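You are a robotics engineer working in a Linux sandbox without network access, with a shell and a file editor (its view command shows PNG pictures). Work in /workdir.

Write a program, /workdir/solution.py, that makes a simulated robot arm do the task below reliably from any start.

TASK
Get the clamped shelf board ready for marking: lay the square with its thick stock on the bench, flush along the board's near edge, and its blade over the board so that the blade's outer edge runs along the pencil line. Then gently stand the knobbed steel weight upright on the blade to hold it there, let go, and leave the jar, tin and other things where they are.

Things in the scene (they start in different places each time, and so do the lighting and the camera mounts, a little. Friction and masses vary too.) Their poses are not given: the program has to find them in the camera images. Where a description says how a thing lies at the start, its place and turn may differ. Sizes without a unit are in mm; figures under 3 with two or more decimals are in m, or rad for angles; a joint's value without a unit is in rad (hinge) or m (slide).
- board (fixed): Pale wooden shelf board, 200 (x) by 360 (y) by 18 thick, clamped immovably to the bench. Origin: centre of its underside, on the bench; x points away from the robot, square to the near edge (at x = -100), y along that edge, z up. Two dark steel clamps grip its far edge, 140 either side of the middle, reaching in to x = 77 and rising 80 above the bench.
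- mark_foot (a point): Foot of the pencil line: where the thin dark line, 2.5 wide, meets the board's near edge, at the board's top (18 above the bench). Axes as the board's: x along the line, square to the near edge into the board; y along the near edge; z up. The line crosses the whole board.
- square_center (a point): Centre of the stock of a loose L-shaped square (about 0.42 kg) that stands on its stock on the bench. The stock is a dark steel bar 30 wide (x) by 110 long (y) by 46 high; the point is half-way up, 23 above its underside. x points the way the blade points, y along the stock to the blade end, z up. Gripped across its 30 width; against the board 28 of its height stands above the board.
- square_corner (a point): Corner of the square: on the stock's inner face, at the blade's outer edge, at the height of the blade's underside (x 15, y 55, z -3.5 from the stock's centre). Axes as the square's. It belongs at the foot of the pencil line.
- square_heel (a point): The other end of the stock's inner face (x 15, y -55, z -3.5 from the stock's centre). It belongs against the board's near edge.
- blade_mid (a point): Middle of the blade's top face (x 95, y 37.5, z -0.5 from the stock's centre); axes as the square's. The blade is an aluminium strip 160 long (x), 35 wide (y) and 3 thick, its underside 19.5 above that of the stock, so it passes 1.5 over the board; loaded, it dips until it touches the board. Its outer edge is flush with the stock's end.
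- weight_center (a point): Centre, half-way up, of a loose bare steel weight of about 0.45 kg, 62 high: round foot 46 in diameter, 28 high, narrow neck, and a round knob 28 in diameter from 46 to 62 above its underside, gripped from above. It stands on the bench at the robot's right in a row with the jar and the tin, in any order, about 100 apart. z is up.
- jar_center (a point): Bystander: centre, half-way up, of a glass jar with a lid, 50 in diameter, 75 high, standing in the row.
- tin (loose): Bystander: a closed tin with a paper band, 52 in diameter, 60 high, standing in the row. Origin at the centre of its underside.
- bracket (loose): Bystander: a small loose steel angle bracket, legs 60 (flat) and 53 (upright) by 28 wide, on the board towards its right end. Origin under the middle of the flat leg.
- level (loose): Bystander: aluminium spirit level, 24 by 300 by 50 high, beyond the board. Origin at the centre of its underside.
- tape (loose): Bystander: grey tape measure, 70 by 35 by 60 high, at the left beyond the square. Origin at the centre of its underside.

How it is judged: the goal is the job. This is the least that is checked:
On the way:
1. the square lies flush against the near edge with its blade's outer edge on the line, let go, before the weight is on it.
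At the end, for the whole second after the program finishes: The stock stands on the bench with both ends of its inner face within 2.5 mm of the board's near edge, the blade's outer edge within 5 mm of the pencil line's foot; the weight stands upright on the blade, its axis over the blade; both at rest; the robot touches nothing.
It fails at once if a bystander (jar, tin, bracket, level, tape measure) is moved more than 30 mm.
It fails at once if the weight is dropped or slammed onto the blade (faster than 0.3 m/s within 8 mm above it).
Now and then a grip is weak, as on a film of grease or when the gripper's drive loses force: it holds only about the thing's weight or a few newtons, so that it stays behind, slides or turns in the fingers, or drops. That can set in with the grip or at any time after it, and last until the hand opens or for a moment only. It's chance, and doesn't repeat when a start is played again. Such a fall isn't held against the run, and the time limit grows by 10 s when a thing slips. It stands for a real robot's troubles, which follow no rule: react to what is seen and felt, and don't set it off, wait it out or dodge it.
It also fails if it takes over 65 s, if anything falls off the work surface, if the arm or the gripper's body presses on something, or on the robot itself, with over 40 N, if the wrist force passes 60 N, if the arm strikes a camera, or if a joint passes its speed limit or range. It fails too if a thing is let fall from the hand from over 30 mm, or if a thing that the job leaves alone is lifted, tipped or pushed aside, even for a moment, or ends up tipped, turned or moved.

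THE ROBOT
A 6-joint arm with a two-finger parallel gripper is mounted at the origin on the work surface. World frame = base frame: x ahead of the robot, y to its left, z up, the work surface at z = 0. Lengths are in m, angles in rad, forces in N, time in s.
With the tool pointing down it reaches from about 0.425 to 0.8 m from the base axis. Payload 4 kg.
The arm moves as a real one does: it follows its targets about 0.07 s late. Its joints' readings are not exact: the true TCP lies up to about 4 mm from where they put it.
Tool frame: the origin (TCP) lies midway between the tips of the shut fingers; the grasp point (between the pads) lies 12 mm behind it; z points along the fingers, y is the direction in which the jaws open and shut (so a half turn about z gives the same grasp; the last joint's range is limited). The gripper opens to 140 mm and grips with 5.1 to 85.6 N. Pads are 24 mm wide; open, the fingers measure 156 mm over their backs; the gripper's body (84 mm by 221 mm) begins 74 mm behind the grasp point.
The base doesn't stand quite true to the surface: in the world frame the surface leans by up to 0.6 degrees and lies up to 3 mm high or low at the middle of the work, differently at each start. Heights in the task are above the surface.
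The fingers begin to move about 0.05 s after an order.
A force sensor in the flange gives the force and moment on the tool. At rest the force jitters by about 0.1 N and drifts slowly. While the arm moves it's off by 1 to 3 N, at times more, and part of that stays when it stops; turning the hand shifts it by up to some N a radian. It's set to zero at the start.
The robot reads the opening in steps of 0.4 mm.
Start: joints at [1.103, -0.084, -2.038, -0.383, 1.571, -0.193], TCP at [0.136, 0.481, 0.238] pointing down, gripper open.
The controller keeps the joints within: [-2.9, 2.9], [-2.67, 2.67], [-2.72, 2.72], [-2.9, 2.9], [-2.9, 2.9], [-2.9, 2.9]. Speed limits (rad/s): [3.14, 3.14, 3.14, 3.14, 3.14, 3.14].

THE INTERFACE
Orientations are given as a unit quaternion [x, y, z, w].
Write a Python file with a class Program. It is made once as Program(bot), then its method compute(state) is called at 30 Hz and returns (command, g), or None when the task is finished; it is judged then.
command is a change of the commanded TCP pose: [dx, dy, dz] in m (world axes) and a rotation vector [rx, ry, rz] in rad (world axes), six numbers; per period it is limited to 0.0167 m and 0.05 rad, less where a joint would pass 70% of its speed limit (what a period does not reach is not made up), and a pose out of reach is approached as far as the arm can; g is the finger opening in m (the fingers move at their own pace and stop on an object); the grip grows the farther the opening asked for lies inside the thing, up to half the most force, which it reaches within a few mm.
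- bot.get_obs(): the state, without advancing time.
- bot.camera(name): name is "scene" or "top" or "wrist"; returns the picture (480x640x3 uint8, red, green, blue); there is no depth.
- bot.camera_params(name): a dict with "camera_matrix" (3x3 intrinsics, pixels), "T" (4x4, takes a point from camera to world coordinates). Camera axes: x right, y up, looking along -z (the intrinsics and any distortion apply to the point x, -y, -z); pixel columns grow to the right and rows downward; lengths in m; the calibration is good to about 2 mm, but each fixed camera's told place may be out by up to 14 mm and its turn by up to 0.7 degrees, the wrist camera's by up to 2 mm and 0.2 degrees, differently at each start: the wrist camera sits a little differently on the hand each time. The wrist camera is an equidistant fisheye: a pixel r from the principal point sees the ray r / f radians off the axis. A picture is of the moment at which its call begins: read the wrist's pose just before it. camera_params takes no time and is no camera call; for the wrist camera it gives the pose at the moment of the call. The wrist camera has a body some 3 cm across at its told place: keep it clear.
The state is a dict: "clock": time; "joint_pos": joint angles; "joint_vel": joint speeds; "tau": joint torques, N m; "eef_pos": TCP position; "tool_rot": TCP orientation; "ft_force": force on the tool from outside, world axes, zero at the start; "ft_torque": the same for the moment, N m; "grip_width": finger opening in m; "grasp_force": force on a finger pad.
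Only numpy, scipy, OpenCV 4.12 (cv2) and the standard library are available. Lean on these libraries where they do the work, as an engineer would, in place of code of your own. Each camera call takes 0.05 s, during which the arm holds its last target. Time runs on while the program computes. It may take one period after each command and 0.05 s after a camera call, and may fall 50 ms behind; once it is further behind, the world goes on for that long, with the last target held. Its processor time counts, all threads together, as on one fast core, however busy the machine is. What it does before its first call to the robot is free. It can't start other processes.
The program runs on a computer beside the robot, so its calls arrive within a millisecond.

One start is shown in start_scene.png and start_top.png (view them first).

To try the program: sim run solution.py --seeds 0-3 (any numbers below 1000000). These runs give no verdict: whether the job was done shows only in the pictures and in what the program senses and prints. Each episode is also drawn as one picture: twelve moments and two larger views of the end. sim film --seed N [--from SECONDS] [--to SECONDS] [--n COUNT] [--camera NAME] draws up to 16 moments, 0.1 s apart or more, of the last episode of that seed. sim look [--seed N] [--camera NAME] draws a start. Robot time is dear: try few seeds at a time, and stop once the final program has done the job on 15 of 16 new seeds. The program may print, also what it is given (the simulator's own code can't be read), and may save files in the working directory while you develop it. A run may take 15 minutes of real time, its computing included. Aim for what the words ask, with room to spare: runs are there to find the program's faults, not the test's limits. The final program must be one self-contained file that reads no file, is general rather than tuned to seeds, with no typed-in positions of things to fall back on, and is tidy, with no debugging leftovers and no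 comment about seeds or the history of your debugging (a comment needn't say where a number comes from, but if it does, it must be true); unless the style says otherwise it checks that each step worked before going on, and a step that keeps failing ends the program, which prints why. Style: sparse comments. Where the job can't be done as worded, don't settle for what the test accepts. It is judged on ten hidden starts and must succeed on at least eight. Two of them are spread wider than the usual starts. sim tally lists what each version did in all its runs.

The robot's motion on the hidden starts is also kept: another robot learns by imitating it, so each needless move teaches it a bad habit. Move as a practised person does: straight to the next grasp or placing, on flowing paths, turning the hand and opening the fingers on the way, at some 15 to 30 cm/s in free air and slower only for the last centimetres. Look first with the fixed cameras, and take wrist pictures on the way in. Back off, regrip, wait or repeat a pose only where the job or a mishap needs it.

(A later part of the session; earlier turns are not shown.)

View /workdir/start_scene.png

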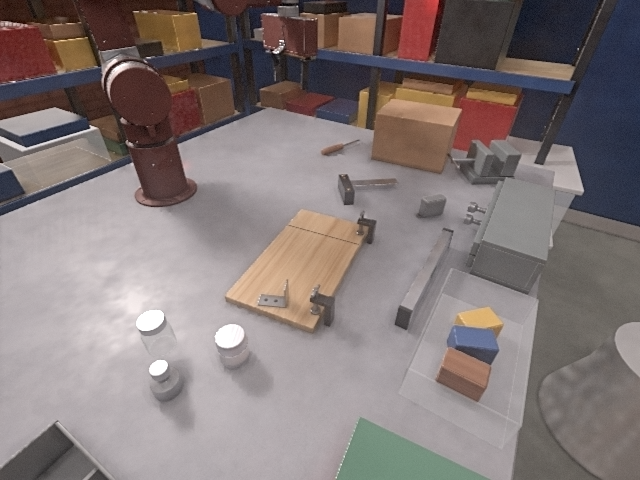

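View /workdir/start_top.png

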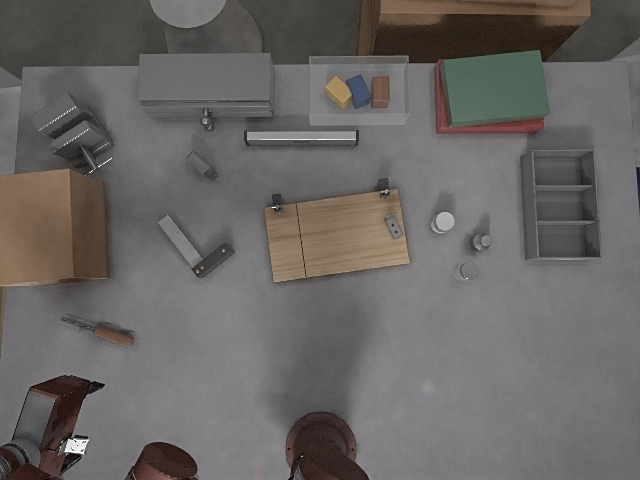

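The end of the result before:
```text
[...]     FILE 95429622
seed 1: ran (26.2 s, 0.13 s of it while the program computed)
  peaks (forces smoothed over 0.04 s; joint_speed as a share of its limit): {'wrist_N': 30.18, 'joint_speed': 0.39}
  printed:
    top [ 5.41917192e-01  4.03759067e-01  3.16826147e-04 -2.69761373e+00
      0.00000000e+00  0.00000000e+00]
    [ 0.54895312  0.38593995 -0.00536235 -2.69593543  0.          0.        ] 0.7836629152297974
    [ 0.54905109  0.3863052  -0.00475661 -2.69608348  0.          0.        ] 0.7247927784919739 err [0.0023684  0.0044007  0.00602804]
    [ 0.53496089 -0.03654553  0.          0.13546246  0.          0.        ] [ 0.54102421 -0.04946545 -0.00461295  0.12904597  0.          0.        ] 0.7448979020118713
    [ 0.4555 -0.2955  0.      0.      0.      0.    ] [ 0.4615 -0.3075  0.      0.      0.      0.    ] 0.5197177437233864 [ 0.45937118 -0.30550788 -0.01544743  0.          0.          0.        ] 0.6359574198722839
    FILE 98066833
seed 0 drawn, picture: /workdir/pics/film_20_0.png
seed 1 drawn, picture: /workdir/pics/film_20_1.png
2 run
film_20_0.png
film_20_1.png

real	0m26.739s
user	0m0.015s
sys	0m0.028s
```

View /workdir/pics/film_20_0.png

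```bash
cd /workdir; python3 - <<'E'
import pickle,cv2,numpy as np
from scipy.spatial.transform import Rotation as R
np.set_printoptions(precision=2,suppress=True,linewidth=200)
for k in (0,1):
    log,pics=pickle.load(open(f'data/p{k}.pkl','rb'))
    im=[cv2.resize(p[3],None,fx=.75,fy=.75) for p in pics]; im+=[im[0]*0]*(20-len(im))
    cv2.imwrite('ab'[k]+'.png',np.vstack([np.hstack(im[i*4:i*4+4]) for i in range(5)])[...,::-1])
log,pics=pickle.load(open(f'data/p0.pkl','rb'))
for i,(t,s,r) in enumerate(log):
    if i%8==0 or i<6 or (t in('grip','in','open') and i%2==0) or (t in ('down','dw') and (i%3==0 or s['ft_force'][2]>-2)):
        e=(R.from_quat(s['tool_rot'])*R.from_euler('ZX',[r[3],np.pi]).inv()).as_rotvec()
        print(t,'%.2f'%s['clock'],(r[:3]*1000).round(1),(s['eef_pos']-r[:3])*1000,np.degrees(e),s['ft_force'].round(1),s['ft_torque'],'%.1f %.1f'%(s['grip_width']*1000,s['grasp_force']),s['joint_pos'][[0,2,5]])
E
```

View /workdir/a.png

View /workdir/b.png

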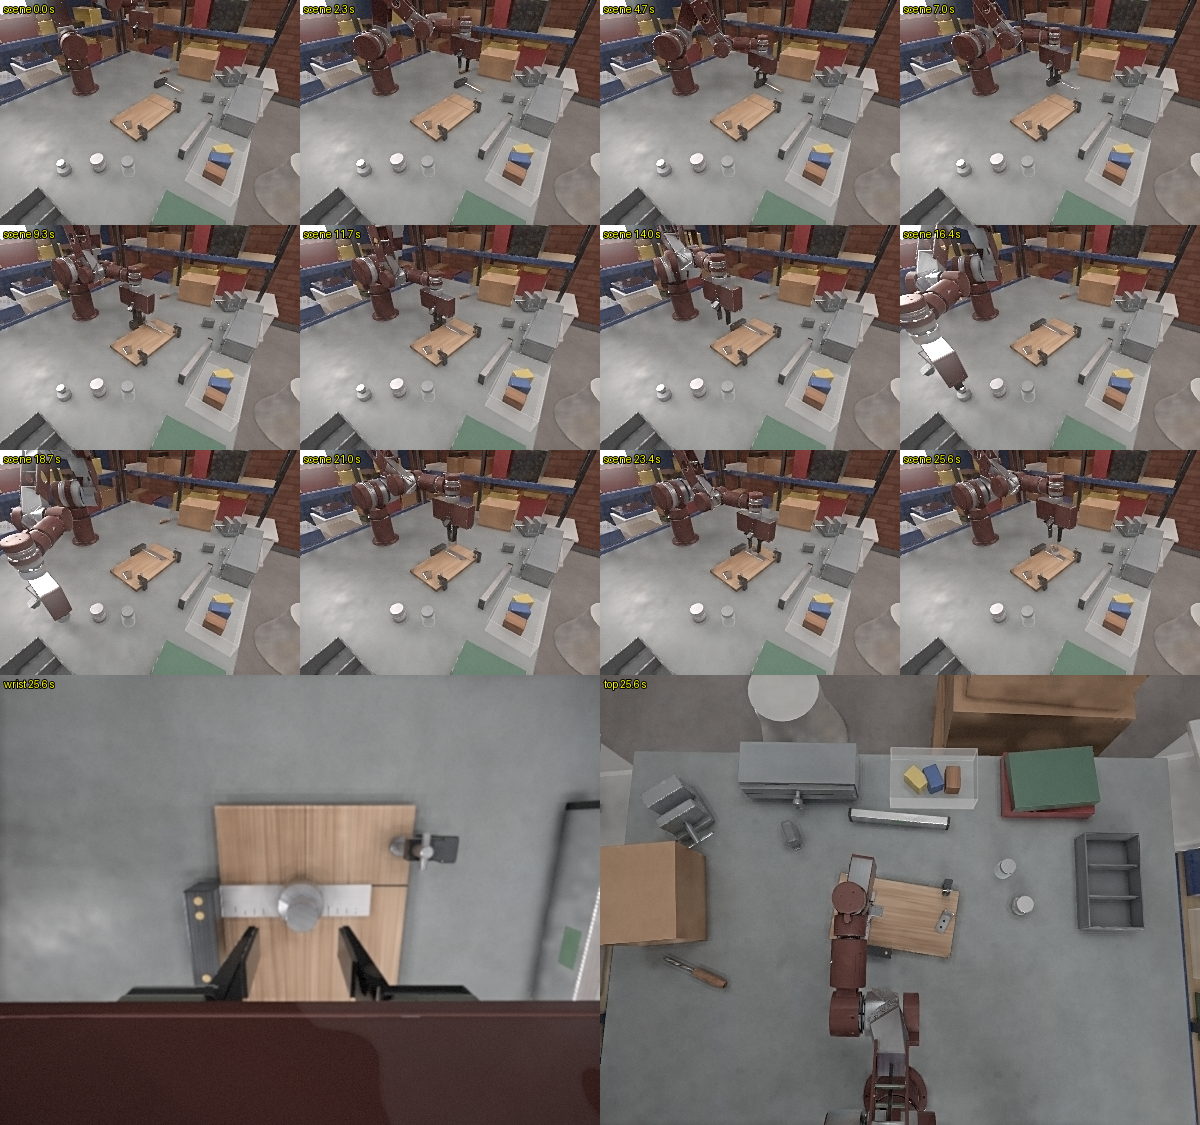

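```text
go 0.00 [134.  476.9 232.6] [-0.02  0.01  0.01] [-0.71  0.36 -0.  ] [0. 0. 0.] [-0. -0.  0.] 140.5 0.0 [ 1.1  -2.05 -0.19]
go 0.24 [134.2 476.8 232.6] [-0.18  0.07  0.05] [-0.72  0.37 -0.  ] [-0.  -0.1 -0. ] [-0. -0.  0.] 140.5 0.0 [ 1.1  -2.05 -0.19]
go 0.28 [134.6 476.6 232.4] [-0.6   0.28  0.22] [-0.72  0.37 -0.  ] [ 0.1 -0.   0. ] [-0.  0.  0.] 139.4 0.0 [ 1.1  -2.05 -0.19]
go 0.31 [135.4 476.2 232.1] [-1.38  0.67  0.55] [-0.72  0.36 -0.  ] [ 0.1 -0.2 -0.1] [-0.01 -0.    0.01] 135.8 0.0 [ 1.1  -2.05 -0.19]
go 0.34 [136.7 475.6 231.6] [-2.61  1.29  1.08] [-0.71  0.37  0.01] [-0.6  0.2  0.1] [0.   0.04 0.  ] 129.9 0.0 [ 1.1  -2.05 -0.19]
go 0.38 [138.5 474.7 230.8] [-4.02  2.21  1.94] [-0.67  0.36  0.04] [-1.2  0.3  0.3] [-0.01  0.07  0.  ] 123.4 0.0 [ 1.1  -2.05 -0.19]
go 0.47 [147.8 470.1 227.1] [-8.06  6.7   6.8 ] [-0.3   0.18  0.09] [-0.6  0.2  0.1] [0.05 0.08 0.  ] 101.8 0.0 [ 1.09 -2.05 -0.2 ]
go 0.74 [193.  448.2 208.9] [-15.04  11.52  12.19] [-0.06  0.05  0.01] [-2.  -0.2 -0. ] [0.01 0.03 0.  ] 60.6 0.0 [ 1.01 -2.1  -0.29]
go 1.01 [242.7 424.  188.8] [-14.79  11.19  11.97] [-0.09  0.07 -0.06] [ 0.4  0.6 -0.5] [-0.01  0.02 -0.  ] 59.9 0.0 [ 0.89 -2.14 -0.4 ]
go 1.27 [292.4 399.8 168.8] [-14.84  11.26  12.01] [-0.08  0.08 -0.07] [-0.8  0.   0.2] [-0.    0.02 -0.  ] 59.9 0.0 [ 0.78 -2.16 -0.51]
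go 1.54 [342.1 375.6 148.8] [-15.54  10.81  11.1 ] [-0.15  0.18 -0.07] [-0.7  1.  -0.3] [-0.01  0.02  0.  ] 59.9 0.0 [ 0.68 -2.16 -0.62]
go 1.86 [390.4 352.1 129.3] [-16.35  13.01  11.25] [0.08 0.24 0.25] [-5.3  4.7  1. ] [0.51 0.54 0.02] 59.9 0.0 [ 0.59 -2.13 -0.71]
go 2.12 [413.  341.1 120.2] [-1.44  4.88  6.09] [-0.09  0.12 -0.09] [ 0.  -0.2 -0.6] [-0.06 -0.07  0.  ] 59.9 0.0 [ 0.52 -2.09 -0.78]
go 2.39 [413.6 340.9 120. ] [1.97 4.24 5.79] [-0.    0.02  0.01] [-0.2 -0.1 -0.8] [-0.03  0.02  0.  ] 59.9 0.0 [ 0.51 -2.09 -0.78]
go 2.71 [413.  340.6 117.4] [2.68 4.63 8.61] [ 0.02 -0.02 -0.02] [-0.4 -0.  -0.4] [-0.04  0.02 -0.01] 59.9 0.0 [ 0.52 -2.09 -0.78]
go 2.98 [407.  337.9  87.8] [ 5.3   5.64 17.9 ] [ 0.08 -0.13 -0.14] [ 0.2 -0.2  0.3] [-0.01  0.01 -0.01] 59.9 0.0 [ 0.52 -2.12 -0.79]
go 3.24 [405.4 337.1  80. ] [2.   3.96 5.09] [-0.04  0.09 -0.03] [-0.2 -0.2 -0.4] [-0.01  0.02  0.01] 59.9 0.0 [ 0.52 -2.15 -0.79]
go 3.51 [405.4 337.1  80. ] [2.42 4.42 6.1 ] [ 0.03 -0.03 -0.  ] [-0.3  0.1 -0.4] [-0.01  0.03  0.01] 59.9 0.0 [ 0.52 -2.15 -0.79]
go 3.83 [404.9 335.9  64.6] [ 3.85  6.14 17.48] [ 0.17 -0.28  0.04] [ 0.6 -0.1  1.5] [-0. -0. -0.] 59.9 0.0 [ 0.52 -2.15 -0.79]
go 4.09 [403.6 333.2  29.5] [ 2.25  5.56 16.14] [-0.    0.01  0.06] [ 0.1 -0.2 -0.1] [-0.01  0.01 -0.  ] 59.9 0.0 [ 0.51 -2.17 -0.79]
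go 4.36 [403.3 332.6  21.5] [1.69 4.4  5.26] [-0.04  0.08  0.03] [-0.1  0.1 -0.9] [-0.02  0.01 -0.  ] 59.9 0.0 [ 0.51 -2.18 -0.79]
grip 4.56 [403.3 332.6  21.5] [2.35 4.59 6.05] [ 0.02 -0.03  0.02] [ 0.2  0.5 -0.2] [-0.01  0.02 -0.  ] 59.9 0.0 [ 0.51 -2.18 -0.79]
grip 4.67 [403.3 332.6  21.5] [2.36 4.47 6.07] [ 0.02 -0.03  0.01] [-0.3  0.2 -0.5] [-0.01  0.02 -0.  ] 59.1 0.0 [ 0.51 -2.18 -0.79]
grip 4.74 [403.3 332.6  21.5] [2.32 4.41 6.02] [ 0.02 -0.03  0.  ] [-0.4  0.1 -0.1] [-0.    0.01 -0.  ] 49.3 0.0 [ 0.51 -2.18 -0.79]
grip 4.81 [403.3 332.6  21.5] [2.3  4.35 5.99] [ 0.01 -0.02  0.  ] [-0.4 -0.1 -0.2] [-0.01  0.01 -0.  ] 35.8 0.0 [ 0.51 -2.18 -0.79]
grip 4.88 [403.3 332.6  21.5] [2.09 4.33 5.84] [0.01 0.01 0.  ] [-0.5  0.6 -2.1] [ 0.19  0.05 -0.02] 29.9 42.8 [ 0.51 -2.18 -0.79]
grip 4.94 [403.3 332.6  21.5] [2.18 4.18 5.83] [-0.01 -0.01 -0.  ] [ 0.5  0.3 -1.4] [ 0.1  -0.11 -0.01] 29.9 42.8 [ 0.51 -2.18 -0.79]
grip 5.01 [403.3 332.6  21.5] [2.19 4.18 5.83] [-0. -0. -0.] [-0.   0.2 -1.2] [ 0.11 -0.02 -0.  ] 29.9 42.8 [ 0.51 -2.18 -0.79]
grip 5.08 [403.3 332.6  21.5] [2.18 4.2  5.84] [-0. -0. -0.] [-0.2 -0.2 -0.5] [ 0.02  0.12 -0.  ] 29.9 42.8 [ 0.51 -2.18 -0.79]
grip 5.14 [403.3 332.6  21.5] [2.18 4.2  5.84] [-0.01 -0.   -0.  ] [-0.2  0.2 -1. ] [ 0.05  0.05 -0.  ] 29.9 42.8 [ 0.51 -2.18 -0.79]
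grip 5.21 [403.3 332.6  21.5] [2.18 4.2  5.84] [-0. -0. -0.] [-0.2  0.1 -0.9] [0.06 0.1  0.01] 29.9 42.8 [ 0.51 -2.18 -0.79]
grip 5.28 [403.3 332.6  21.5] [2.18 4.2  5.84] [-0.01 -0.   -0.  ] [-0.2  0.  -0.8] [ 0.05  0.07 -0.  ] 29.9 42.8 [ 0.51 -2.18 -0.79]
grip 5.34 [403.3 332.6  21.5] [2.18 4.2  5.84] [-0. -0. -0.] [-0.1 -0.1 -0.6] [0.05 0.07 0.  ] 29.9 42.8 [ 0.51 -2.18 -0.79]
carry 5.53 [403.3 332.6  22.5] [2.18 4.2  4.83] [-0. -0. -0.] [-0.1 -0.1 -1. ] [0.07 0.07 0.01] 29.9 42.8 [ 0.51 -2.18 -0.79]
carry 5.79 [403.3 332.6  51.6] [  0.26   2.98 -10.27] [-0.19  0.32 -0.01] [ 0.6 -0.8 -5.2] [ 0.02  0.01 -0.  ] 29.9 42.8 [ 0.51 -2.18 -0.79]
carry 6.06 [403.3 332.6  76.2] [1.95 4.1  3.43] [ 0.04 -0.09  0.  ] [ 0.3  0.5 -3.4] [0.   0.04 0.01] 29.9 42.8 [ 0.51 -2.17 -0.79]
carry 6.38 [403.1 321.3  76.5] [ 1.78 11.23  5.03] [-0.06  0.11 -0.12] [ 0.7  1.3 -5.4] [0.11 0.02 0.  ] 29.9 42.8 [ 0.5  -2.18 -0.8 ]
carry 6.64 [402.3 284.5  76.5] [ 2.32 17.5   5.71] [-0.02  0.03 -0.33] [ 0.3  0.2 -4.7] [ 0.03  0.06 -0.  ] 29.9 42.8 [ 0.45 -2.25 -0.87]
carry 6.91 [401.4 243.9  76.5] [ 2.55 17.26  6.09] [-0.01 -0.01 -0.38] [-1.2  1.  -4.2] [0.   0.07 0.01] 29.9 42.8 [ 0.37 -2.33 -0.96]
carry 7.17 [400.5 203.4  76.5] [ 2.67 17.32  6.37] [ 0.   -0.05 -0.38] [-0.9  1.2 -4.7] [ 0.    0.07 -0.01] 29.9 42.8 [ 0.29 -2.41 -1.06]
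carry 7.44 [399.6 162.8  76.5] [ 2.78 17.36  6.59] [ 0.   -0.08 -0.38] [-1.1  1.5 -5.5] [-0.01  0.07 -0.  ] 29.9 42.8 [ 0.2  -2.47 -1.17]
carry 7.76 [398.7 122.3  76.5] [ 2.88 17.83  6.56] [-0.01 -0.09 -0.32] [-0.8  0.5 -4.5] [-0.09  0.08 -0.  ] 29.9 42.8 [ 0.11 -2.52 -1.28]
carry 8.07 [397.9  85.4  76.5] [ 2.88 14.81  6.49] [-0.04 -0.09 -0.26] [-0.1 -1.5 -5.6] [-0.45  0.05 -0.02] 29.9 42.8 [ 0.01 -2.56 -1.39]
carry 8.34 [397.7  74.1  76.5] [2.5  5.12 6.3 ] [ 0.02 -0.06 -0.06] [-1.  -0.6 -4. ] [-0.13  0.09  0.  ] 29.9 42.8 [-0.04 -2.58 -1.46]
carry 8.61 [397.7  74.1  76.4] [2.35 4.56 6.16] [ 0.04 -0.04  0.02] [-0.9  0.3 -4.9] [0.01 0.1  0.  ] 29.9 42.8 [-0.04 -2.58 -1.46]
carry 8.93 [397.9  72.4  66. ] [ 3.12  5.63 13.43] [ 0.01 -0.22  0.03] [-1.1  0.2 -3.2] [ 0.    0.09 -0.  ] 29.9 42.8 [-0.04 -2.58 -1.46]
carry 9.19 [398.3  68.5  42. ] [ 2.36  5.52 12.94] [ 0.01 -0.01 -0.02] [-0.5 -0.9 -5.1] [-0.04  0.09  0.  ] 29.9 42.8 [-0.05 -2.6  -1.47]
carry 9.46 [398.4  67.6  36.5] [2.05 4.28 5.29] [ 0.01  0.09 -0.  ] [-0.7  0.2 -5.3] [-0.01  0.09  0.  ] 29.9 42.8 [-0.06 -2.6  -1.48]
down 9.66 [398.4  67.6  36.4] [2.46 4.31 6.03] [-0.   -0.03  0.01] [-0.6 -0.1 -4.9] [-0.    0.09  0.01] 29.9 42.8 [-0.06 -2.6  -1.48]
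down 9.78 [398.4  67.6  35.7] [2.39 4.31 6.79] [-0.   -0.03  0.01] [-0.8  0.1 -4.8] [0.   0.08 0.01] 29.9 42.8 [-0.06 -2.6  -1.48]
down 9.81 [398.4  67.6  35.1] [2.39 4.28 7.32] [-0.01 -0.04  0.01] [-1.1 -0.2 -5.2] [-0.03  0.14  0.01] 29.9 42.8 [-0.06 -2.6  -1.48]
down 9.91 [398.4  67.6  33.6] [3.03 4.2  8.3 ] [-0.02 -0.16  0.  ] [-0.6 -0.1 -4.4] [-0.04  0.04  0.  ] 29.9 42.8 [-0.06 -2.6  -1.48]
down 10.01 [398.4  67.6  32. ] [2.33 4.3  7.53] [-0.   -0.03  0.01] [-1.2  0.3 -5.3] [0.   0.12 0.01] 29.9 42.8 [-0.06 -2.6  -1.48]
down 10.04 [398.4  67.6  31.5] [2.28 4.25 7.42] [-0.01 -0.02  0.  ] [-1.1  0.3 -5. ] [-0.03  0.11  0.  ] 29.9 42.8 [-0.06 -2.6  -1.48]
down 10.11 [398.4  67.6  30.4] [2.28 4.29 7.37] [-0.   -0.02  0.01] [-0.8  0.4 -4.6] [ 0.    0.08 -0.  ] 29.9 42.8 [-0.06 -2.6  -1.48]
down 10.21 [398.4  67.6  28.8] [2.19 4.27 7.26] [-0. -0.  0.] [-0.8  0.5 -5. ] [-0.02  0.08 -0.  ] 29.9 42.8 [-0.06 -2.6  -1.48]
down 10.31 [398.4  67.6  27.3] [2.13 4.25 7.21] [-0.    0.01 -0.  ] [-0.6 -0.4 -5. ] [-0.02  0.08  0.  ] 29.9 42.8 [-0.06 -2.6  -1.48]
down 10.41 [398.4  67.6  25.7] [2.03 4.25 7.15] [-0.    0.02 -0.  ] [-1.1  0.4 -4.6] [-0.02  0.09 -0.  ] 29.9 42.8 [-0.06 -2.6  -1.48]
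down 10.51 [398.4  67.6  24.1] [1.92 4.25 7.09] [-0.    0.03 -0.  ] [-0.5  0.3 -4.6] [-0.01  0.09  0.  ] 29.9 42.8 [-0.06 -2.6  -1.48]
down 10.57 [398.4  67.6  23. ] [1.82 4.25 7.04] [-0.    0.04 -0.  ] [-1.   0.1 -4.5] [-0.01  0.08  0.  ] 29.9 42.8 [-0.06 -2.6  -1.48]
down 10.61 [398.4  67.6  22.5] [1.79 4.26 7.02] [-0.    0.04 -0.  ] [-0.8 -0.2 -4.9] [-0.01  0.1   0.  ] 29.9 42.8 [-0.06 -2.6  -1.48]
down 10.71 [398.4  67.6  20.9] [1.98 4.24 7.12] [-0.    0.02 -0.  ] [-0.5 -0.  -4.6] [-0.02  0.08 -0.  ] 29.9 42.8 [-0.06 -2.6  -1.48]
down 10.81 [398.4  67.6  19.4] [2.11 4.24 7.19] [-0.    0.01 -0.  ] [-1.  -0.1 -4. ] [-0.01  0.11  0.01] 29.9 42.8 [-0.06 -2.6  -1.48]
down 10.84 [398.4  67.6  19.4] [2.46 4.25 6.99] [ 0.01 -0.06 -0.01] [-2.5 -0.1  1.5] [0.11 0.53 0.01] 29.9 42.8 [-0.06 -2.6  -1.48]
down 10.88 [398.4  67.6  19.4] [3.17 4.28 7.01] [-0.   -0.17  0.01] [-1.6  0.1  2.9] [0.08 0.39 0.02] 29.9 42.8 [-0.06 -2.6  -1.48]
down 10.91 [398.4  67.6  19.4] [3.67 4.25 7.01] [ 0.01 -0.25 -0.01] [-1.3  0.5  5.2] [0.19 0.56 0.  ] 29.9 42.8 [-0.06 -2.59 -1.48]
down 10.94 [398.4  67.6  19.4] [3.82 4.2  7.01] [-0.   -0.26 -0.  ] [-2.3  0.2  6.2] [ 0.13  0.67 -0.  ] 29.9 42.8 [-0.06 -2.59 -1.48]
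down 10.97 [398.4  67.6  19.4] [3.8  4.2  7.02] [-0.01 -0.26 -0.  ] [-1.4 -0.2  4.1] [ 0.07  0.32 -0.01] 29.9 42.8 [-0.06 -2.59 -1.48]
down 11.01 [398.4  67.6  19.4] [3.81 4.2  7.01] [-0.   -0.26 -0.  ] [-2.1  0.4  5.3] [0.13 0.57 0.01] 29.9 42.8 [-0.06 -2.59 -1.48]
down 11.04 [398.4  67.6  19.4] [3.81 4.2  7.01] [-0.01 -0.26 -0.  ] [-1.9  0.4  4.8] [ 0.08  0.47 -0.  ] 29.9 42.8 [-0.06 -2.59 -1.48]
down 11.07 [398.4  67.6  19.4] [3.81 4.2  7.01] [-0.   -0.26 -0.  ] [-2.1  0.5  5. ] [ 0.1   0.46 -0.  ] 29.9 42.8 [-0.06 -2.59 -1.48]
down 11.11 [398.4  67.6  19.4] [3.82 4.2  7.01] [-0.   -0.26 -0.  ] [-2.3  0.4  5.8] [ 0.11  0.53 -0.  ] 29.9 42.8 [-0.06 -2.59 -1.48]
down 11.14 [398.4  67.6  19.4] [3.81 4.2  7.01] [-0.01 -0.26 -0.  ] [-2.2  0.   5.9] [ 0.08  0.47 -0.01] 29.9 42.8 [-0.06 -2.59 -1.48]
down 11.18 [398.4  67.6  19.4] [3.81 4.2  7.01] [-0.   -0.26 -0.  ] [-2.2  0.2  5.7] [ 0.1   0.52 -0.  ] 29.9 42.8 [-0.06 -2.59 -1.48]
down 11.21 [398.4  67.6  19.4] [3.81 4.2  7.01] [-0.01 -0.26 -0.  ] [-1.9  0.4  5.7] [ 0.09  0.49 -0.  ] 29.9 42.8 [-0.06 -2.59 -1.48]
in 11.24 [398.5  67.6  19.6] [3.78 4.2  6.82] [-0.   -0.26 -0.  ] [-1.8  0.4  5.5] [0.09 0.51 0.  ] 29.9 42.8 [-0.06 -2.59 -1.48]
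in 11.31 [399.1  67.5  20.4] [3.11 4.3  6.01] [-0.   -0.25 -0.  ] [-1.5  0.3  5.9] [0.1  0.35 0.  ] 29.9 42.8 [-0.06 -2.59 -1.48]
in 11.38 [400.1  67.4  20.4] [1.73 4.39 6.  ] [ 0.   -0.12 -0.02] [-0.3 -0.5  1.2] [ 0.06 -0.06 -0.02] 29.9 42.8 [-0.06 -2.59 -1.48]
in 11.44 [401.   67.2  20.4] [1.01 4.55 5.96] [ 0.01 -0.04  0.01] [-3.   0.1  4.5] [0.14 0.72 0.02] 29.9 42.8 [-0.06 -2.59 -1.48]
in 11.51 [402.   67.1  20.4] [0.85 4.59 5.97] [ 0.02 -0.02  0.01] [-2.   0.5  1.1] [0.16 0.46 0.02] 29.9 42.8 [-0.06 -2.59 -1.48]
in 11.57 [402.9  67.   20.4] [0.82 4.59 5.96] [ 0.02 -0.01  0.01] [-2.   0.5  1.4] [0.16 0.43 0.02] 29.9 42.8 [-0.06 -2.59 -1.48]
in 11.64 [403.8  66.8  20.4] [0.87 4.56 5.96] [ 0.02 -0.01  0.  ] [-2.3  0.1  2.1] [0.15 0.44 0.01] 29.9 42.8 [-0.06 -2.58 -1.48]
in 11.71 [404.8  66.7  20.4] [0.91 4.54 5.95] [ 0.02 -0.01  0.  ] [-2.1  0.4  1.9] [0.15 0.45 0.01] 29.9 42.8 [-0.06 -2.58 -1.48]
in 11.78 [404.8  66.7  20.4] [1.12 4.53 5.8 ] [-0.02  0.04  0.05] [-14.7   0.9  16.6] [0.2  3.46 0.03] 29.9 42.8 [-0.06 -2.58 -1.48]
in 11.84 [404.8  66.7  20.4] [1.11 4.59 5.6 ] [0.01 0.08 0.04] [-13.7   1.5  14.7] [0.36 3.11 0.04] 29.9 42.8 [-0.06 -2.58 -1.48]
in 11.91 [404.8  66.7  20.4] [1.12 4.59 5.6 ] [0.01 0.07 0.04] [-13.8   1.6  15.2] [0.36 3.14 0.04] 29.9 42.8 [-0.06 -2.58 -1.48]
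in 11.97 [404.8  66.7  20.4] [1.11 4.59 5.6 ] [0.01 0.08 0.04] [-13.5   1.3  14.7] [0.35 3.15 0.04] 29.9 42.8 [-0.06 -2.58 -1.48]
in 12.04 [404.8  66.7  20.4] [1.12 4.59 5.6 ] [0.   0.08 0.04] [-13.5   1.6  14.9] [0.33 3.13 0.02] 29.9 42.8 [-0.06 -2.58 -1.48]
in 12.11 [404.8  66.7  20.4] [1.12 4.6  5.6 ] [0.   0.08 0.04] [-13.4   1.5  14.7] [0.33 3.12 0.03] 29.9 42.8 [-0.06 -2.58 -1.48]
open 12.22 [404.8  66.7  20.4] [1.12 4.59 5.6 ] [0.   0.08 0.04] [-13.9   2.   14.7] [0.33 3.13 0.03] 29.9 42.8 [-0.06 -2.58 -1.48]
open 12.29 [404.8  66.7  20.4] [1.79 4.14 5.62] [-0.01  0.05 -0.01] [-0.4  0.8 -1. ] [ 0.06 -0.01  0.01] 34.7 0.0 [-0.06 -2.58 -1.48]
open 12.36 [404.8  66.7  20.4] [2.49 4.13 6.05] [-0.03 -0.03 -0.  ] [-0.1  1.2 -0.2] [ 0.07 -0.02  0.01] 47.1 0.0 [-0.06 -2.58 -1.48]
open 12.43 [404.8  66.7  20.4] [2.33 3.88 5.91] [-0.05 -0.   -0.03] [-0.9  0.4 -0.7] [-0.03  0.05 -0.  ] 53.7 0.0 [-0.06 -2.58 -1.48]
open 12.49 [404.8  66.7  20.4] [2.45 4.02 6.02] [-0.04 -0.03 -0.01] [-0.7  0.8  0.5] [0.02 0.03 0.01] 55.5 0.0 [-0.06 -2.58 -1.48]
open 12.56 [404.8  66.7  20.4] [2.33 3.94 5.91] [-0.04 -0.   -0.02] [-1.   0.4 -0.3] [-0.01  0.05  0.01] 55.8 0.0 [-0.06 -2.58 -1.48]
open 12.62 [404.8  66.7  20.4] [2.45 4.02 6.01] [-0.03 -0.02 -0.02] [-0.5  0.4  0.1] [ 0.01  0.02 -0.  ] 55.8 0.0 [-0.06 -2.58 -1.48]
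open 12.69 [404.8  66.7  20.4] [2.34 4.03 5.88] [-0.02 -0.01 -0.02] [-0.9  0.3 -0.2] [0.01 0.04 0.  ] 55.8 0.0 [-0.06 -2.58 -1.48]
open 12.76 [404.8  66.7  21.5] [2.44 4.05 4.87] [-0.02 -0.02 -0.02] [-0.5  0.3  0.3] [ 0.01  0.02 -0.  ] 55.8 0.0 [-0.06 -2.58 -1.48]
open 12.82 [404.8  66.7  25.3] [1.9  4.06 0.9 ] [-0.    0.09 -0.03] [-0.4  0.5 -0.8] [ 0.01  0.01 -0.  ] 55.8 0.0 [-0.06 -2.58 -1.48]
open 12.89 [404.8  66.7  32.8] [ 1.16  4.05 -4.84] [ 0.01  0.26 -0.03] [-1.  -0.  -1.7] [0.   0.03 0.  ] 55.8 0.0 [-0.06 -2.58 -1.48]
open 12.96 [404.8  66.7  44. ] [  0.83   4.02 -10.37] [ 0.01  0.33 -0.04] [-0.2 -0.2 -0.8] [-0.01  0.01  0.  ] 55.8 0.0 [-0.06 -2.58 -1.48]
open 13.03 [404.8  66.7  57.9] [  0.47   4.05 -14.68] [ 0.02  0.39 -0.04] [-0.1 -1.2 -1.7] [0.   0.02 0.  ] 55.8 0.0 [-0.06 -2.58 -1.48]
open 13.09 [404.8  66.7  72.8] [  0.     4.15 -16.56] [ 0.02  0.39 -0.03] [-0.4  0.7 -1.5] [ 0.    0.04 -0.  ] 55.8 0.0 [-0.06 -2.58 -1.48]
open 13.16 [404.8  66.7  86.7] [  0.32   4.18 -15.06] [ 0.01  0.28 -0.02] [-0.2  0.   0.2] [-0.    0.03 -0.  ] 55.8 0.0 [-0.06 -2.57 -1.48]
open 13.22 [404.8  66.7  97.9] [  1.27   4.22 -10.49] [-0.01  0.05 -0.01] [-1.1 -0.3  0.5] [-0.    0.01  0.  ] 55.8 0.0 [-0.06 -2.56 -1.48]
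w 13.29 [404.8  66.6 105.4] [ 2.06  4.22 -4.48] [-0.02 -0.14 -0.01] [-0.4  0.1  0.2] [-0.02  0.02  0.  ] 55.8 0.0 [-0.06 -2.55 -1.48]
w 13.61 [407.1  41.1 111.3] [ 0.45 20.82  5.42] [ 0.05 -0.06  0.13] [-0.7  2.6  0.1] [0.17 0.02 0.  ] 55.8 0.0 [-0.08 -2.53 -1.51]
w 13.88 [414.8 -42.3 114.5] [-1.78 35.9   3.82] [0.06 0.1  0.07] [-2.1  1.1 -0.5] [ 0.05  0.05 -0.  ] 55.8 0.0 [-0.25 -2.52 -1.67]
w 14.14 [ 423.1 -134.1  118. ] [-1.57 35.29  4.11] [ 0.04  0.05 -0.05] [-0.5  1.5 -0.6] [ 0.01  0.02 -0.  ] 55.8 0.0 [-0.45 -2.45 -1.87]
w 14.41 [ 431.5 -225.8  121.5] [-1.8  35.49  3.56] [ 0.09  0.1  -0.06] [ 0.6 -0.2 -0.2] [ 0.01  0.02 -0.  ] 55.8 0.0 [-0.62 -2.33 -2.04]
w 14.68 [ 439.9 -317.6  125. ] [-2.04 35.81  2.72] [ 0.17  0.16 -0.06] [-0.7  0.5 -0.3] [ 0.01  0.01 -0.  ] 55.8 0.0 [-0.76 -2.15 -2.17]
w 14.94 [ 448.1 -406.8  128.4] [-2.04 33.66  1.7 ] [ 0.26  0.2  -0.06] [-1.7 -0.9 -0.1] [-0.01  0.01  0.  ] 55.8 0.0 [-0.86 -1.92 -2.28]
w 15.26 [ 451.9 -448.4  130. ] [-0.94  9.67  1.77] [ 0.23  0.25 -0.21] [-0.6 -1.3 -0.2] [-0.14 -0.02  0.01] 55.8 0.0 [-0.92 -1.73 -2.34]
w 15.53 [ 452.  -449.5  130. ] [1.06 5.04 3.31] [ 0.2   0.15 -0.03] [-1.2  0.2 -0.7] [0.01 0.03 0.01] 55.8 0.0 [-0.93 -1.71 -2.35]
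w 15.84 [ 452.1 -452.1  118.5] [ 2.89  5.94 15.92] [-0.14 -0.11  0.05] [-0.5  0.9  1. ] [0.01 0.03 0.  ] 55.8 0.0 [-0.93 -1.71 -2.35]
w 16.11 [ 452.3 -458.4   91.2] [1.71 6.59 9.65] [0.19 0.14 0.02] [-0.6  0.  -0.7] [-0.01  0.03  0.  ] 55.8 0.0 [-0.93 -1.71 -2.35]
w 16.38 [ 452.3 -458.6   90. ] [2.28 4.36 5.57] [0.01 0.01 0.01] [-1.3 -0.1 -0.1] [0.01 0.03 0.  ] 55.8 0.0 [-0.93 -1.71 -2.35]
w 16.69 [ 452.3 -458.6   80.8] [ 3.27  3.19 15.16] [-0.23 -0.17  0.02] [-1.3  0.9  1. ] [ 0.    0.02 -0.  ] 55.8 0.0 [-0.93 -1.71 -2.35]
w 16.96 [ 452.3 -458.6   40.8] [ 2.37  4.06 20.35] [-0.03 -0.02  0.  ] [-1.1 -0.6 -0. ] [-0.01  0.03  0.  ] 55.8 0.0 [-0.93 -1.72 -2.35]
w 17.23 [ 452.3 -458.6   23.3] [1.33 5.24 5.21] [ 0.19  0.14 -0.01] [-0.6 -0.1 -1.2] [-0.    0.03  0.  ] 55.8 0.0 [-0.93 -1.73 -2.35]
gw 17.49 [ 452.3 -458.6   23.3] [2.19 4.18 5.83] [-0.01 -0.01 -0.01] [-0.7 -0.2 -0.3] [-0.01  0.03  0.  ] 55.8 0.0 [-0.93 -1.73 -2.35]
gw 17.81 [ 452.3 -458.6   23.3] [2.24 4.08 5.94] [-0.01 -0.03 -0.01] [-0.5 -0.9 -1.5] [-0.21 -0.03  0.  ] 26.6 42.8 [-0.93 -1.73 -2.35]
gw 18.07 [ 452.3 -458.6   23.3] [2.26 4.21 5.92] [ 0.   -0.03 -0.01] [-0.5  0.8 -0.2] [0.09 0.07 0.  ] 26.6 42.8 [-0.93 -1.73 -2.35]
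gw 18.39 [ 452.3 -458.6   25.3] [2.25 4.24 3.88] [ 0.   -0.02 -0.  ] [-0.1 -0.4 -1.1] [-0.12 -0.02  0.  ] 26.6 42.8 [-0.93 -1.73 -2.35]
gw 18.66 [ 452.3 -458.6   62.3] [  0.82   5.91 -14.59] [ 0.3   0.21 -0.02] [-0.1  0.  -7.7] [-0.08 -0.   -0.  ] 26.6 42.8 [-0.93 -1.73 -2.35]
gw 18.93 [ 452.3 -458.6  113.2] [ 2.1   4.41 -6.8 ] [-0.04 -0.05 -0.01] [ 0.1  0.1 -4.5] [-0.03  0.02 -0.01] 26.6 42.8 [-0.93 -1.71 -2.35]
cw 19.19 [ 452.3 -458.6  123.3] [2.16 4.36 6.45] [-0.03 -0.05 -0.  ] [-1.   0.5 -4.9] [-0.01  0.   -0.01] 26.6 42.8 [-0.93 -1.69 -2.35]
cw 19.51 [ 454.9 -431.5  123.3] [ -1.22 -13.95   4.62] [ 0.05  0.14 -0.19] [-1.  -3.  -5.6] [-0.35  0.09 -0.  ] 26.6 42.8 [-0.93 -1.71 -2.34]
cw 19.77 [ 463.6 -342.9  123.3] [ -1.67 -29.17   5.63] [ 0.01  0.06 -0.08] [-0.6 -0.4 -5.7] [-0.07  0.03 -0.  ] 26.6 42.8 [-0.84 -1.89 -2.26]
cw 20.04 [ 473.2 -245.5  123.3] [ -1.03 -28.48   6.64] [-0.05 -0.02  0.02] [-1.6 -0.7 -5.8] [ 0.    0.04 -0.  ] 26.6 42.8 [-0.7  -2.06 -2.12]
cw 20.31 [ 482.8 -148.1  123.3] [ -0.87 -28.61   7.13] [-0.08 -0.08  0.02] [-0.3  1.1 -6.4] [-0.03  0.05  0.  ] 26.6 42.8 [-0.54 -2.18 -1.96]
cw 20.57 [492.4 -50.7 123.3] [ -0.77 -28.62   7.39] [-0.08 -0.13  0.03] [-0.3 -0.3 -5.6] [-0.01  0.05 -0.  ] 26.6 42.8 [-0.35 -2.23 -1.77]
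cw 20.84 [501.7  43.9 123.3] [ -0.51 -25.86   7.97] [-0.06 -0.25  0.05] [-0.7  0.2 -5.1] [-0.01  0.03  0.01] 26.6 42.8 [-0.16 -2.22 -1.58]
cw 21.11 [506.   88.1 123.3] [ 1.57 -0.37  7.62] [ 0.08 -0.22  0.24] [ 0.7  2.4 -4.8] [0.29 0.03 0.01] 26.6 42.8 [-0.02 -2.18 -1.44]
cw 21.38 [506.1  89.3 118.1] [ 2.3   4.05 11.19] [-0.03 -0.06 -0.  ] [-1.5  0.4 -4.5] [0.02 0.12 0.01] 26.6 42.8 [-0.   -2.17 -1.42]
cw 21.64 [506.1  89.3  76. ] [ 3.47  3.8  23.5 ] [-0.04 -0.2  -0.03] [-0.4  1.6 -5.3] [-0.01  0.04 -0.  ] 26.6 42.8 [-0.   -2.19 -1.42]
cw 21.91 [506.1  89.3  58.3] [1.02 3.54 4.55] [-0.03  0.31 -0.06] [-0.9 -0.  -6.6] [-0.03  0.08  0.01] 26.6 42.8 [-0.01 -2.21 -1.42]
dw 22.16 [506.1  89.3  57.2] [2.9  3.75 7.45] [-0.01 -0.08 -0.05] [-1.1  0.6 -5.7] [ 0.01  0.05 -0.  ] 26.6 42.8 [-0.01 -2.21 -1.42]
dw 22.23 [506.1  89.3  55.8] [3.25 3.71 9.04] [-0.02 -0.16 -0.05] [-1.1  0.1 -5.2] [-0.05  0.08 -0.  ] 26.6 42.8 [-0.01 -2.21 -1.42]
dw 22.26 [506.1  89.3  55. ] [3.53 3.83 9.51] [-0.01 -0.22 -0.04] [-0.6  0.3 -4.7] [-0.01  0.01 -0.  ] 26.6 42.8 [-0.   -2.21 -1.42]
dw 22.36 [506.1  89.3  52.9] [2.87 3.94 8.72] [-0.01 -0.11 -0.03] [-1.   1.  -5.5] [-0.02  0.06 -0.  ] 26.6 42.8 [-0.   -2.21 -1.42]
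dw 22.46 [506.1  89.3  50.8] [2.21 4.1  7.9 ] [-0.   -0.   -0.02] [-0.8  0.9 -5.7] [-0.    0.06 -0.01] 26.6 42.8 [-0.   -2.21 -1.42]
dw 22.49 [506.1  89.3  50. ] [2.26 4.11 7.89] [-0.01 -0.01 -0.02] [-0.9  0.4 -5.6] [-0.01  0.04 -0.  ] 26.6 42.8 [-0.   -2.21 -1.42]
dw 22.56 [506.1  89.3  48.6] [2.38 4.14 7.95] [-0.01 -0.03 -0.01] [-0.5 -0.  -5.3] [-0.03  0.03 -0.  ] 26.6 42.8 [-0.   -2.21 -1.42]
dw 22.66 [506.1  89.3  46.5] [2.44 4.23 7.98] [ 0.   -0.04 -0.01] [-1.9 -0.2 -1.1] [ 0.01  0.23 -0.01] 26.6 42.8 [-0.   -2.21 -1.42]
dw 22.69 [506.1  89.3  46.5] [3.07 4.32 7.95] [ 0.01 -0.15  0.  ] [-2.1 -0.1  0.4] [-0.02  0.45  0.  ] 26.6 42.8 [-0.   -2.21 -1.42]
dw 22.73 [506.1  89.3  46.5] [3.78 4.37 7.92] [ 0.02 -0.27  0.  ] [-2.1  0.1  4.1] [0.03 0.57 0.01] 26.6 42.8 [-0.   -2.21 -1.42]
dw 22.76 [506.1  89.3  46.5] [4.17 4.32 7.87] [ 0.02 -0.34 -0.  ] [-3.1  0.4  7.4] [0.07 0.77 0.01] 26.6 42.8 [-0.   -2.21 -1.42]
dw 22.79 [506.1  89.3  46.5] [4.27 4.32 7.86] [ 0.01 -0.35  0.  ] [-2.4  0.2  6.9] [0.03 0.75 0.02] 26.6 42.8 [-0.   -2.21 -1.42]
dw 22.82 [506.1  89.3  46.5] [4.24 4.34 7.88] [ 0.01 -0.35  0.01] [-2.2  0.8  6.2] [-0.    0.67  0.01] 26.6 42.8 [-0.   -2.21 -1.42]
dw 22.86 [506.1  89.3  46.5] [4.25 4.34 7.87] [ 0.01 -0.35  0.  ] [-2.   0.4  6.7] [0.01 0.71 0.01] 26.6 42.8 [-0.   -2.21 -1.42]
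dw 22.89 [506.1  89.3  46.5] [4.25 4.32 7.86] [ 0.01 -0.35 -0.  ] [-2.2  0.4  7.1] [0.03 0.72 0.01] 26.6 42.8 [-0.   -2.21 -1.42]
dw 22.93 [506.1  89.3  46.5] [4.25 4.33 7.87] [ 0.01 -0.35  0.  ] [-2.2  0.5  7.1] [0.01 0.71 0.01] 26.6 42.8 [-0.   -2.21 -1.42]
dw 22.96 [506.1  89.3  46.5] [4.25 4.34 7.87] [ 0.01 -0.35  0.01] [-2.7  0.6  6.7] [0.   0.69 0.02] 26.6 42.8 [-0.   -2.21 -1.42]
dw 22.99 [506.1  89.3  46.5] [4.25 4.33 7.87] [ 0.01 -0.35  0.  ] [-2.4  0.5  6.7] [0.03 0.71 0.01] 26.6 42.8 [-0.   -2.21 -1.42]
dw 23.02 [506.1  89.3  46.5] [4.26 4.32 7.87] [ 0.01 -0.35  0.  ] [-2.3  0.4  7. ] [0.03 0.72 0.02] 26.6 42.8 [-0.   -2.21 -1.42]
dw 23.06 [506.1  89.3  46.5] [4.23 4.32 7.83] [ 0.01 -0.35  0.  ] [0.6 0.  1.5] [-0.02 -0.26 -0.01] 27.4 1.8 [-0.   -2.21 -1.42]
dw 23.09 [506.1  89.3  46.5] [3.78 4.31 7.3 ] [ 0.02 -0.27 -0.  ] [-0.3  0.5  0.1] [0.03 0.   0.  ] 31.4 0.0 [-0.   -2.21 -1.42]
dw 23.12 [506.1  89.3  46.5] [3.18 4.21 6.79] [ 0.   -0.18 -0.01] [-1.6 -0.1 -0.2] [-0.03  0.11  0.  ] 37.2 0.0 [-0.   -2.21 -1.42]
dw 23.16 [506.1  89.3  46.5] [3.19 4.34 6.79] [ 0.01 -0.18  0.  ] [-1.1  0.6 -0.1] [ 0.    0.05 -0.  ] 43.8 0.0 [-0.   -2.21 -1.42]
dw 23.19 [506.1  89.3  46.5] [3.37 4.37 6.99] [ 0.01 -0.21  0.01] [-0.8  0.4  0.4] [0.02 0.03 0.  ] 49.6 0.0 [-0.   -2.21 -1.42]
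dw 23.23 [506.1  89.3  46.5] [3.41 4.29 7.  ] [ 0.01 -0.21 -0.  ] [-0.9  0.8  0.3] [0.   0.02 0.  ] 52.9 0.0 [-0.   -2.21 -1.42]
dw 23.26 [506.1  89.3  46.5] [3.2  4.23 6.8 ] [ 0.01 -0.17 -0.01] [-0.8  0.1  0.1] [-0.01  0.04  0.01] 54.4 0.0 [-0.   -2.21 -1.42]
dw 23.29 [506.1  89.3  46.5] [2.97 4.3  6.6 ] [ 0.01 -0.14 -0.  ] [-0.7  0.6 -0.1] [-0.01  0.04  0.  ] 55.1 0.0 [-0.   -2.21 -1.42]
dw 23.32 [506.1  89.3  46.5] [2.83 4.37 6.48] [ 0.01 -0.11  0.  ] [-1.   0.6 -0.1] [ 0.02  0.03 -0.  ] 55.5 0.0 [-0.   -2.21 -1.42]
dw 23.36 [506.1  89.3  46.5] [2.76 4.33 6.41] [ 0.01 -0.1   0.  ] [-0.6  0.5  0.1] [0.   0.03 0.  ] 55.8 0.0 [-0.   -2.21 -1.42]
dw 23.39 [506.1  89.3  46.5] [2.7  4.26 6.3 ] [ 0.01 -0.09 -0.01] [-0.8  0.4 -0.3] [ 0.    0.03 -0.01] 55.8 0.0 [-0.   -2.21 -1.42]
dw 23.43 [506.1  89.3  46.7] [2.62 4.28 6.  ] [ 0.01 -0.08 -0.  ] [-0.3  0.3  0.1] [-0.    0.03  0.  ] 55.8 0.0 [-0.   -2.21 -1.42]
dw 23.46 [506.1  89.3  47.3] [2.53 4.34 5.33] [ 0.01 -0.06  0.  ] [-0.6  0.4  0.3] [ 0.02  0.03 -0.  ] 55.8 0.0 [-0.   -2.21 -1.42]
dw 23.49 [506.1  89.3  48.5] [2.43 4.34 4.1 ] [ 0.01 -0.04  0.  ] [-0.3  1.   0.3] [ 0.01  0.03 -0.  ] 55.8 0.0 [-0.   -2.21 -1.42]
dw 23.52 [506.1  89.3  50.3] [2.13 4.28 2.12] [ 0.01  0.03 -0.01] [-0.2  0.8 -0.3] [ 0.   -0.01  0.01] 55.8 0.0 [-0.   -2.21 -1.42]
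dw 23.56 [506.1  89.3  52.8] [ 1.51  4.19 -0.42] [ 0.01  0.14 -0.01] [ 0.   0.1 -0.8] [-0.02  0.01 -0.  ] 55.8 0.0 [-0.   -2.21 -1.42]
dw 23.59 [506.1  89.3  56.1] [ 0.92  4.21 -3.06] [ 0.01  0.25 -0.01] [ 0.3  0.2 -1.1] [-0.01  0.04 -0.  ] 55.8 0.0 [-0.   -2.21 -1.42]
dw 23.62 [506.1  89.3  60.2] [ 0.56  4.29 -5.42] [ 0.02  0.3  -0.01] [-0.   0.2 -1.6] [0.01 0.03 0.01] 55.8 0.0 [-0.   -2.21 -1.42]
dw 23.66 [506.1  89.3  64.8] [ 0.33  4.26 -7.49] [ 0.01  0.32 -0.01] [-1.5  0.  -1.8] [-0.    0.03  0.  ] 55.8 0.0 [-0.   -2.21 -1.42]
dw 23.69 [506.1  89.3  70.1] [ 0.15  4.22 -9.3 ] [ 0.01  0.34 -0.01] [-2.8 -0.4 -1. ] [-0.02  0.04 -0.  ] 55.8 0.0 [-0.   -2.21 -1.42]
dw 23.73 [506.1  89.3  75.7] [  0.08   4.26 -10.69] [ 0.01  0.34 -0.01] [-1.   0.2 -0.8] [-0.01  0.04  0.01] 55.8 0.0 [-0.   -2.21 -1.42]
dw 23.76 [506.1  89.3  81.5] [  0.14   4.3  -11.52] [ 0.01  0.32 -0.  ] [-0.9  1.  -0.7] [ 0.    0.03 -0.  ] 55.8 0.0 [-0.   -2.21 -1.42]
dw 23.79 [506.1  89.3  87.3] [  0.31   4.29 -11.74] [ 0.01  0.29 -0.  ] [ 0.1  1.1 -0.3] [ 0.    0.02 -0.01] 55.8 0.0 [-0.   -2.21 -1.42]
dw 23.82 [506.1  89.3  92.9] [  0.57   4.28 -11.32] [ 0.01  0.24 -0.  ] [ 1.1  0.3 -0. ] [-0.    0.02 -0.01] 55.8 0.0 [-0.   -2.21 -1.42]
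dw 23.86 [506.1  89.3  98.1] [  0.85   4.31 -10.33] [ 0.01  0.18 -0.  ] [-0.   0.7 -0.2] [-0.01  0.03 -0.01] 55.8 0.0 [-0.   -2.2  -1.42]
dw 23.89 [506.1  89.3 102.8] [ 1.16  4.35 -8.77] [0.01 0.11 0.  ] [-0.6  0.3 -0.1] [ 0.    0.02 -0.  ] 55.8 0.0 [-0.   -2.2  -1.42]
dw 23.93 [506.1  89.3 106.8] [ 1.46  4.37 -6.81] [0.01 0.04 0.  ] [ 0.1 -0.7 -0.1] [ 0.    0.01 -0.  ] 55.8 0.0 [-0.   -2.19 -1.42]
dw 23.96 [506.1  89.3 110.1] [ 1.77  4.37 -4.54] [ 0.01 -0.03  0.01] [0.9 0.1 0.3] [-0.01  0.03  0.  ] 55.8 0.0 [-0.   -2.19 -1.42]
dw 23.99 [506.1  89.3 112.7] [ 2.03  4.4  -2.14] [ 0.01 -0.09  0.01] [-0.9  0.   0.7] [-0.01  0.03  0.  ] 55.8 0.0 [-0.   -2.19 -1.42]
dw 24.02 [506.1  89.3 114.5] [2.23 4.44 0.25] [ 0.01 -0.14  0.01] [-1.   1.2  0.3] [-0.01  0.01 -0.  ] 55.8 0.0 [-0.   -2.18 -1.42]
dw 24.06 [506.1  89.3 115.6] [2.37 4.45 2.44] [ 0.01 -0.17  0.02] [-1.   0.5 -0.1] [-0.01  0.02  0.01] 55.8 0.0 [-0.   -2.18 -1.42]
dw 24.09 [506.1  89.3 116.2] [2.42 4.44 4.28] [ 0.01 -0.18  0.01] [-0.8  0.4  0.6] [-0.02  0.02  0.  ] 55.8 0.0 [-0.   -2.18 -1.42]
dw 24.12 [506.1  89.3 116.4] [2.42 4.44 5.62] [ 0.01 -0.18  0.01] [-0.2  0.3  0.6] [-0.    0.03 -0.  ] 55.8 0.0 [-0.   -2.18 -1.42]
dw 24.16 [506.1  89.3 116.5] [2.32 4.44 6.32] [ 0.01 -0.15  0.01] [-0.5  0.4  1.2] [-0.    0.02 -0.  ] 55.8 0.0 [-0.   -2.18 -1.42]
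dw 24.19 [506.1  89.3 116.5] [2.1  4.4  6.36] [ 0.01 -0.09  0.01] [-0.6  0.2  0.5] [-0.01  0.02  0.  ] 55.8 0.0 [-0.   -2.18 -1.42]
dw 24.23 [506.1  89.3 116.5] [1.76 4.38 5.95] [ 0.01 -0.01  0.01] [0.3 0.3 0.5] [-0.    0.01 -0.  ] 55.8 0.0 [-0.   -2.18 -1.42]
dw 24.26 [506.1  89.3 116.5] [1.38 4.33 5.52] [0.01 0.06 0.  ] [-0.3 -0.1 -0.7] [-0.02  0.06  0.  ] 55.8 0.0 [-0.   -2.18 -1.42]
```

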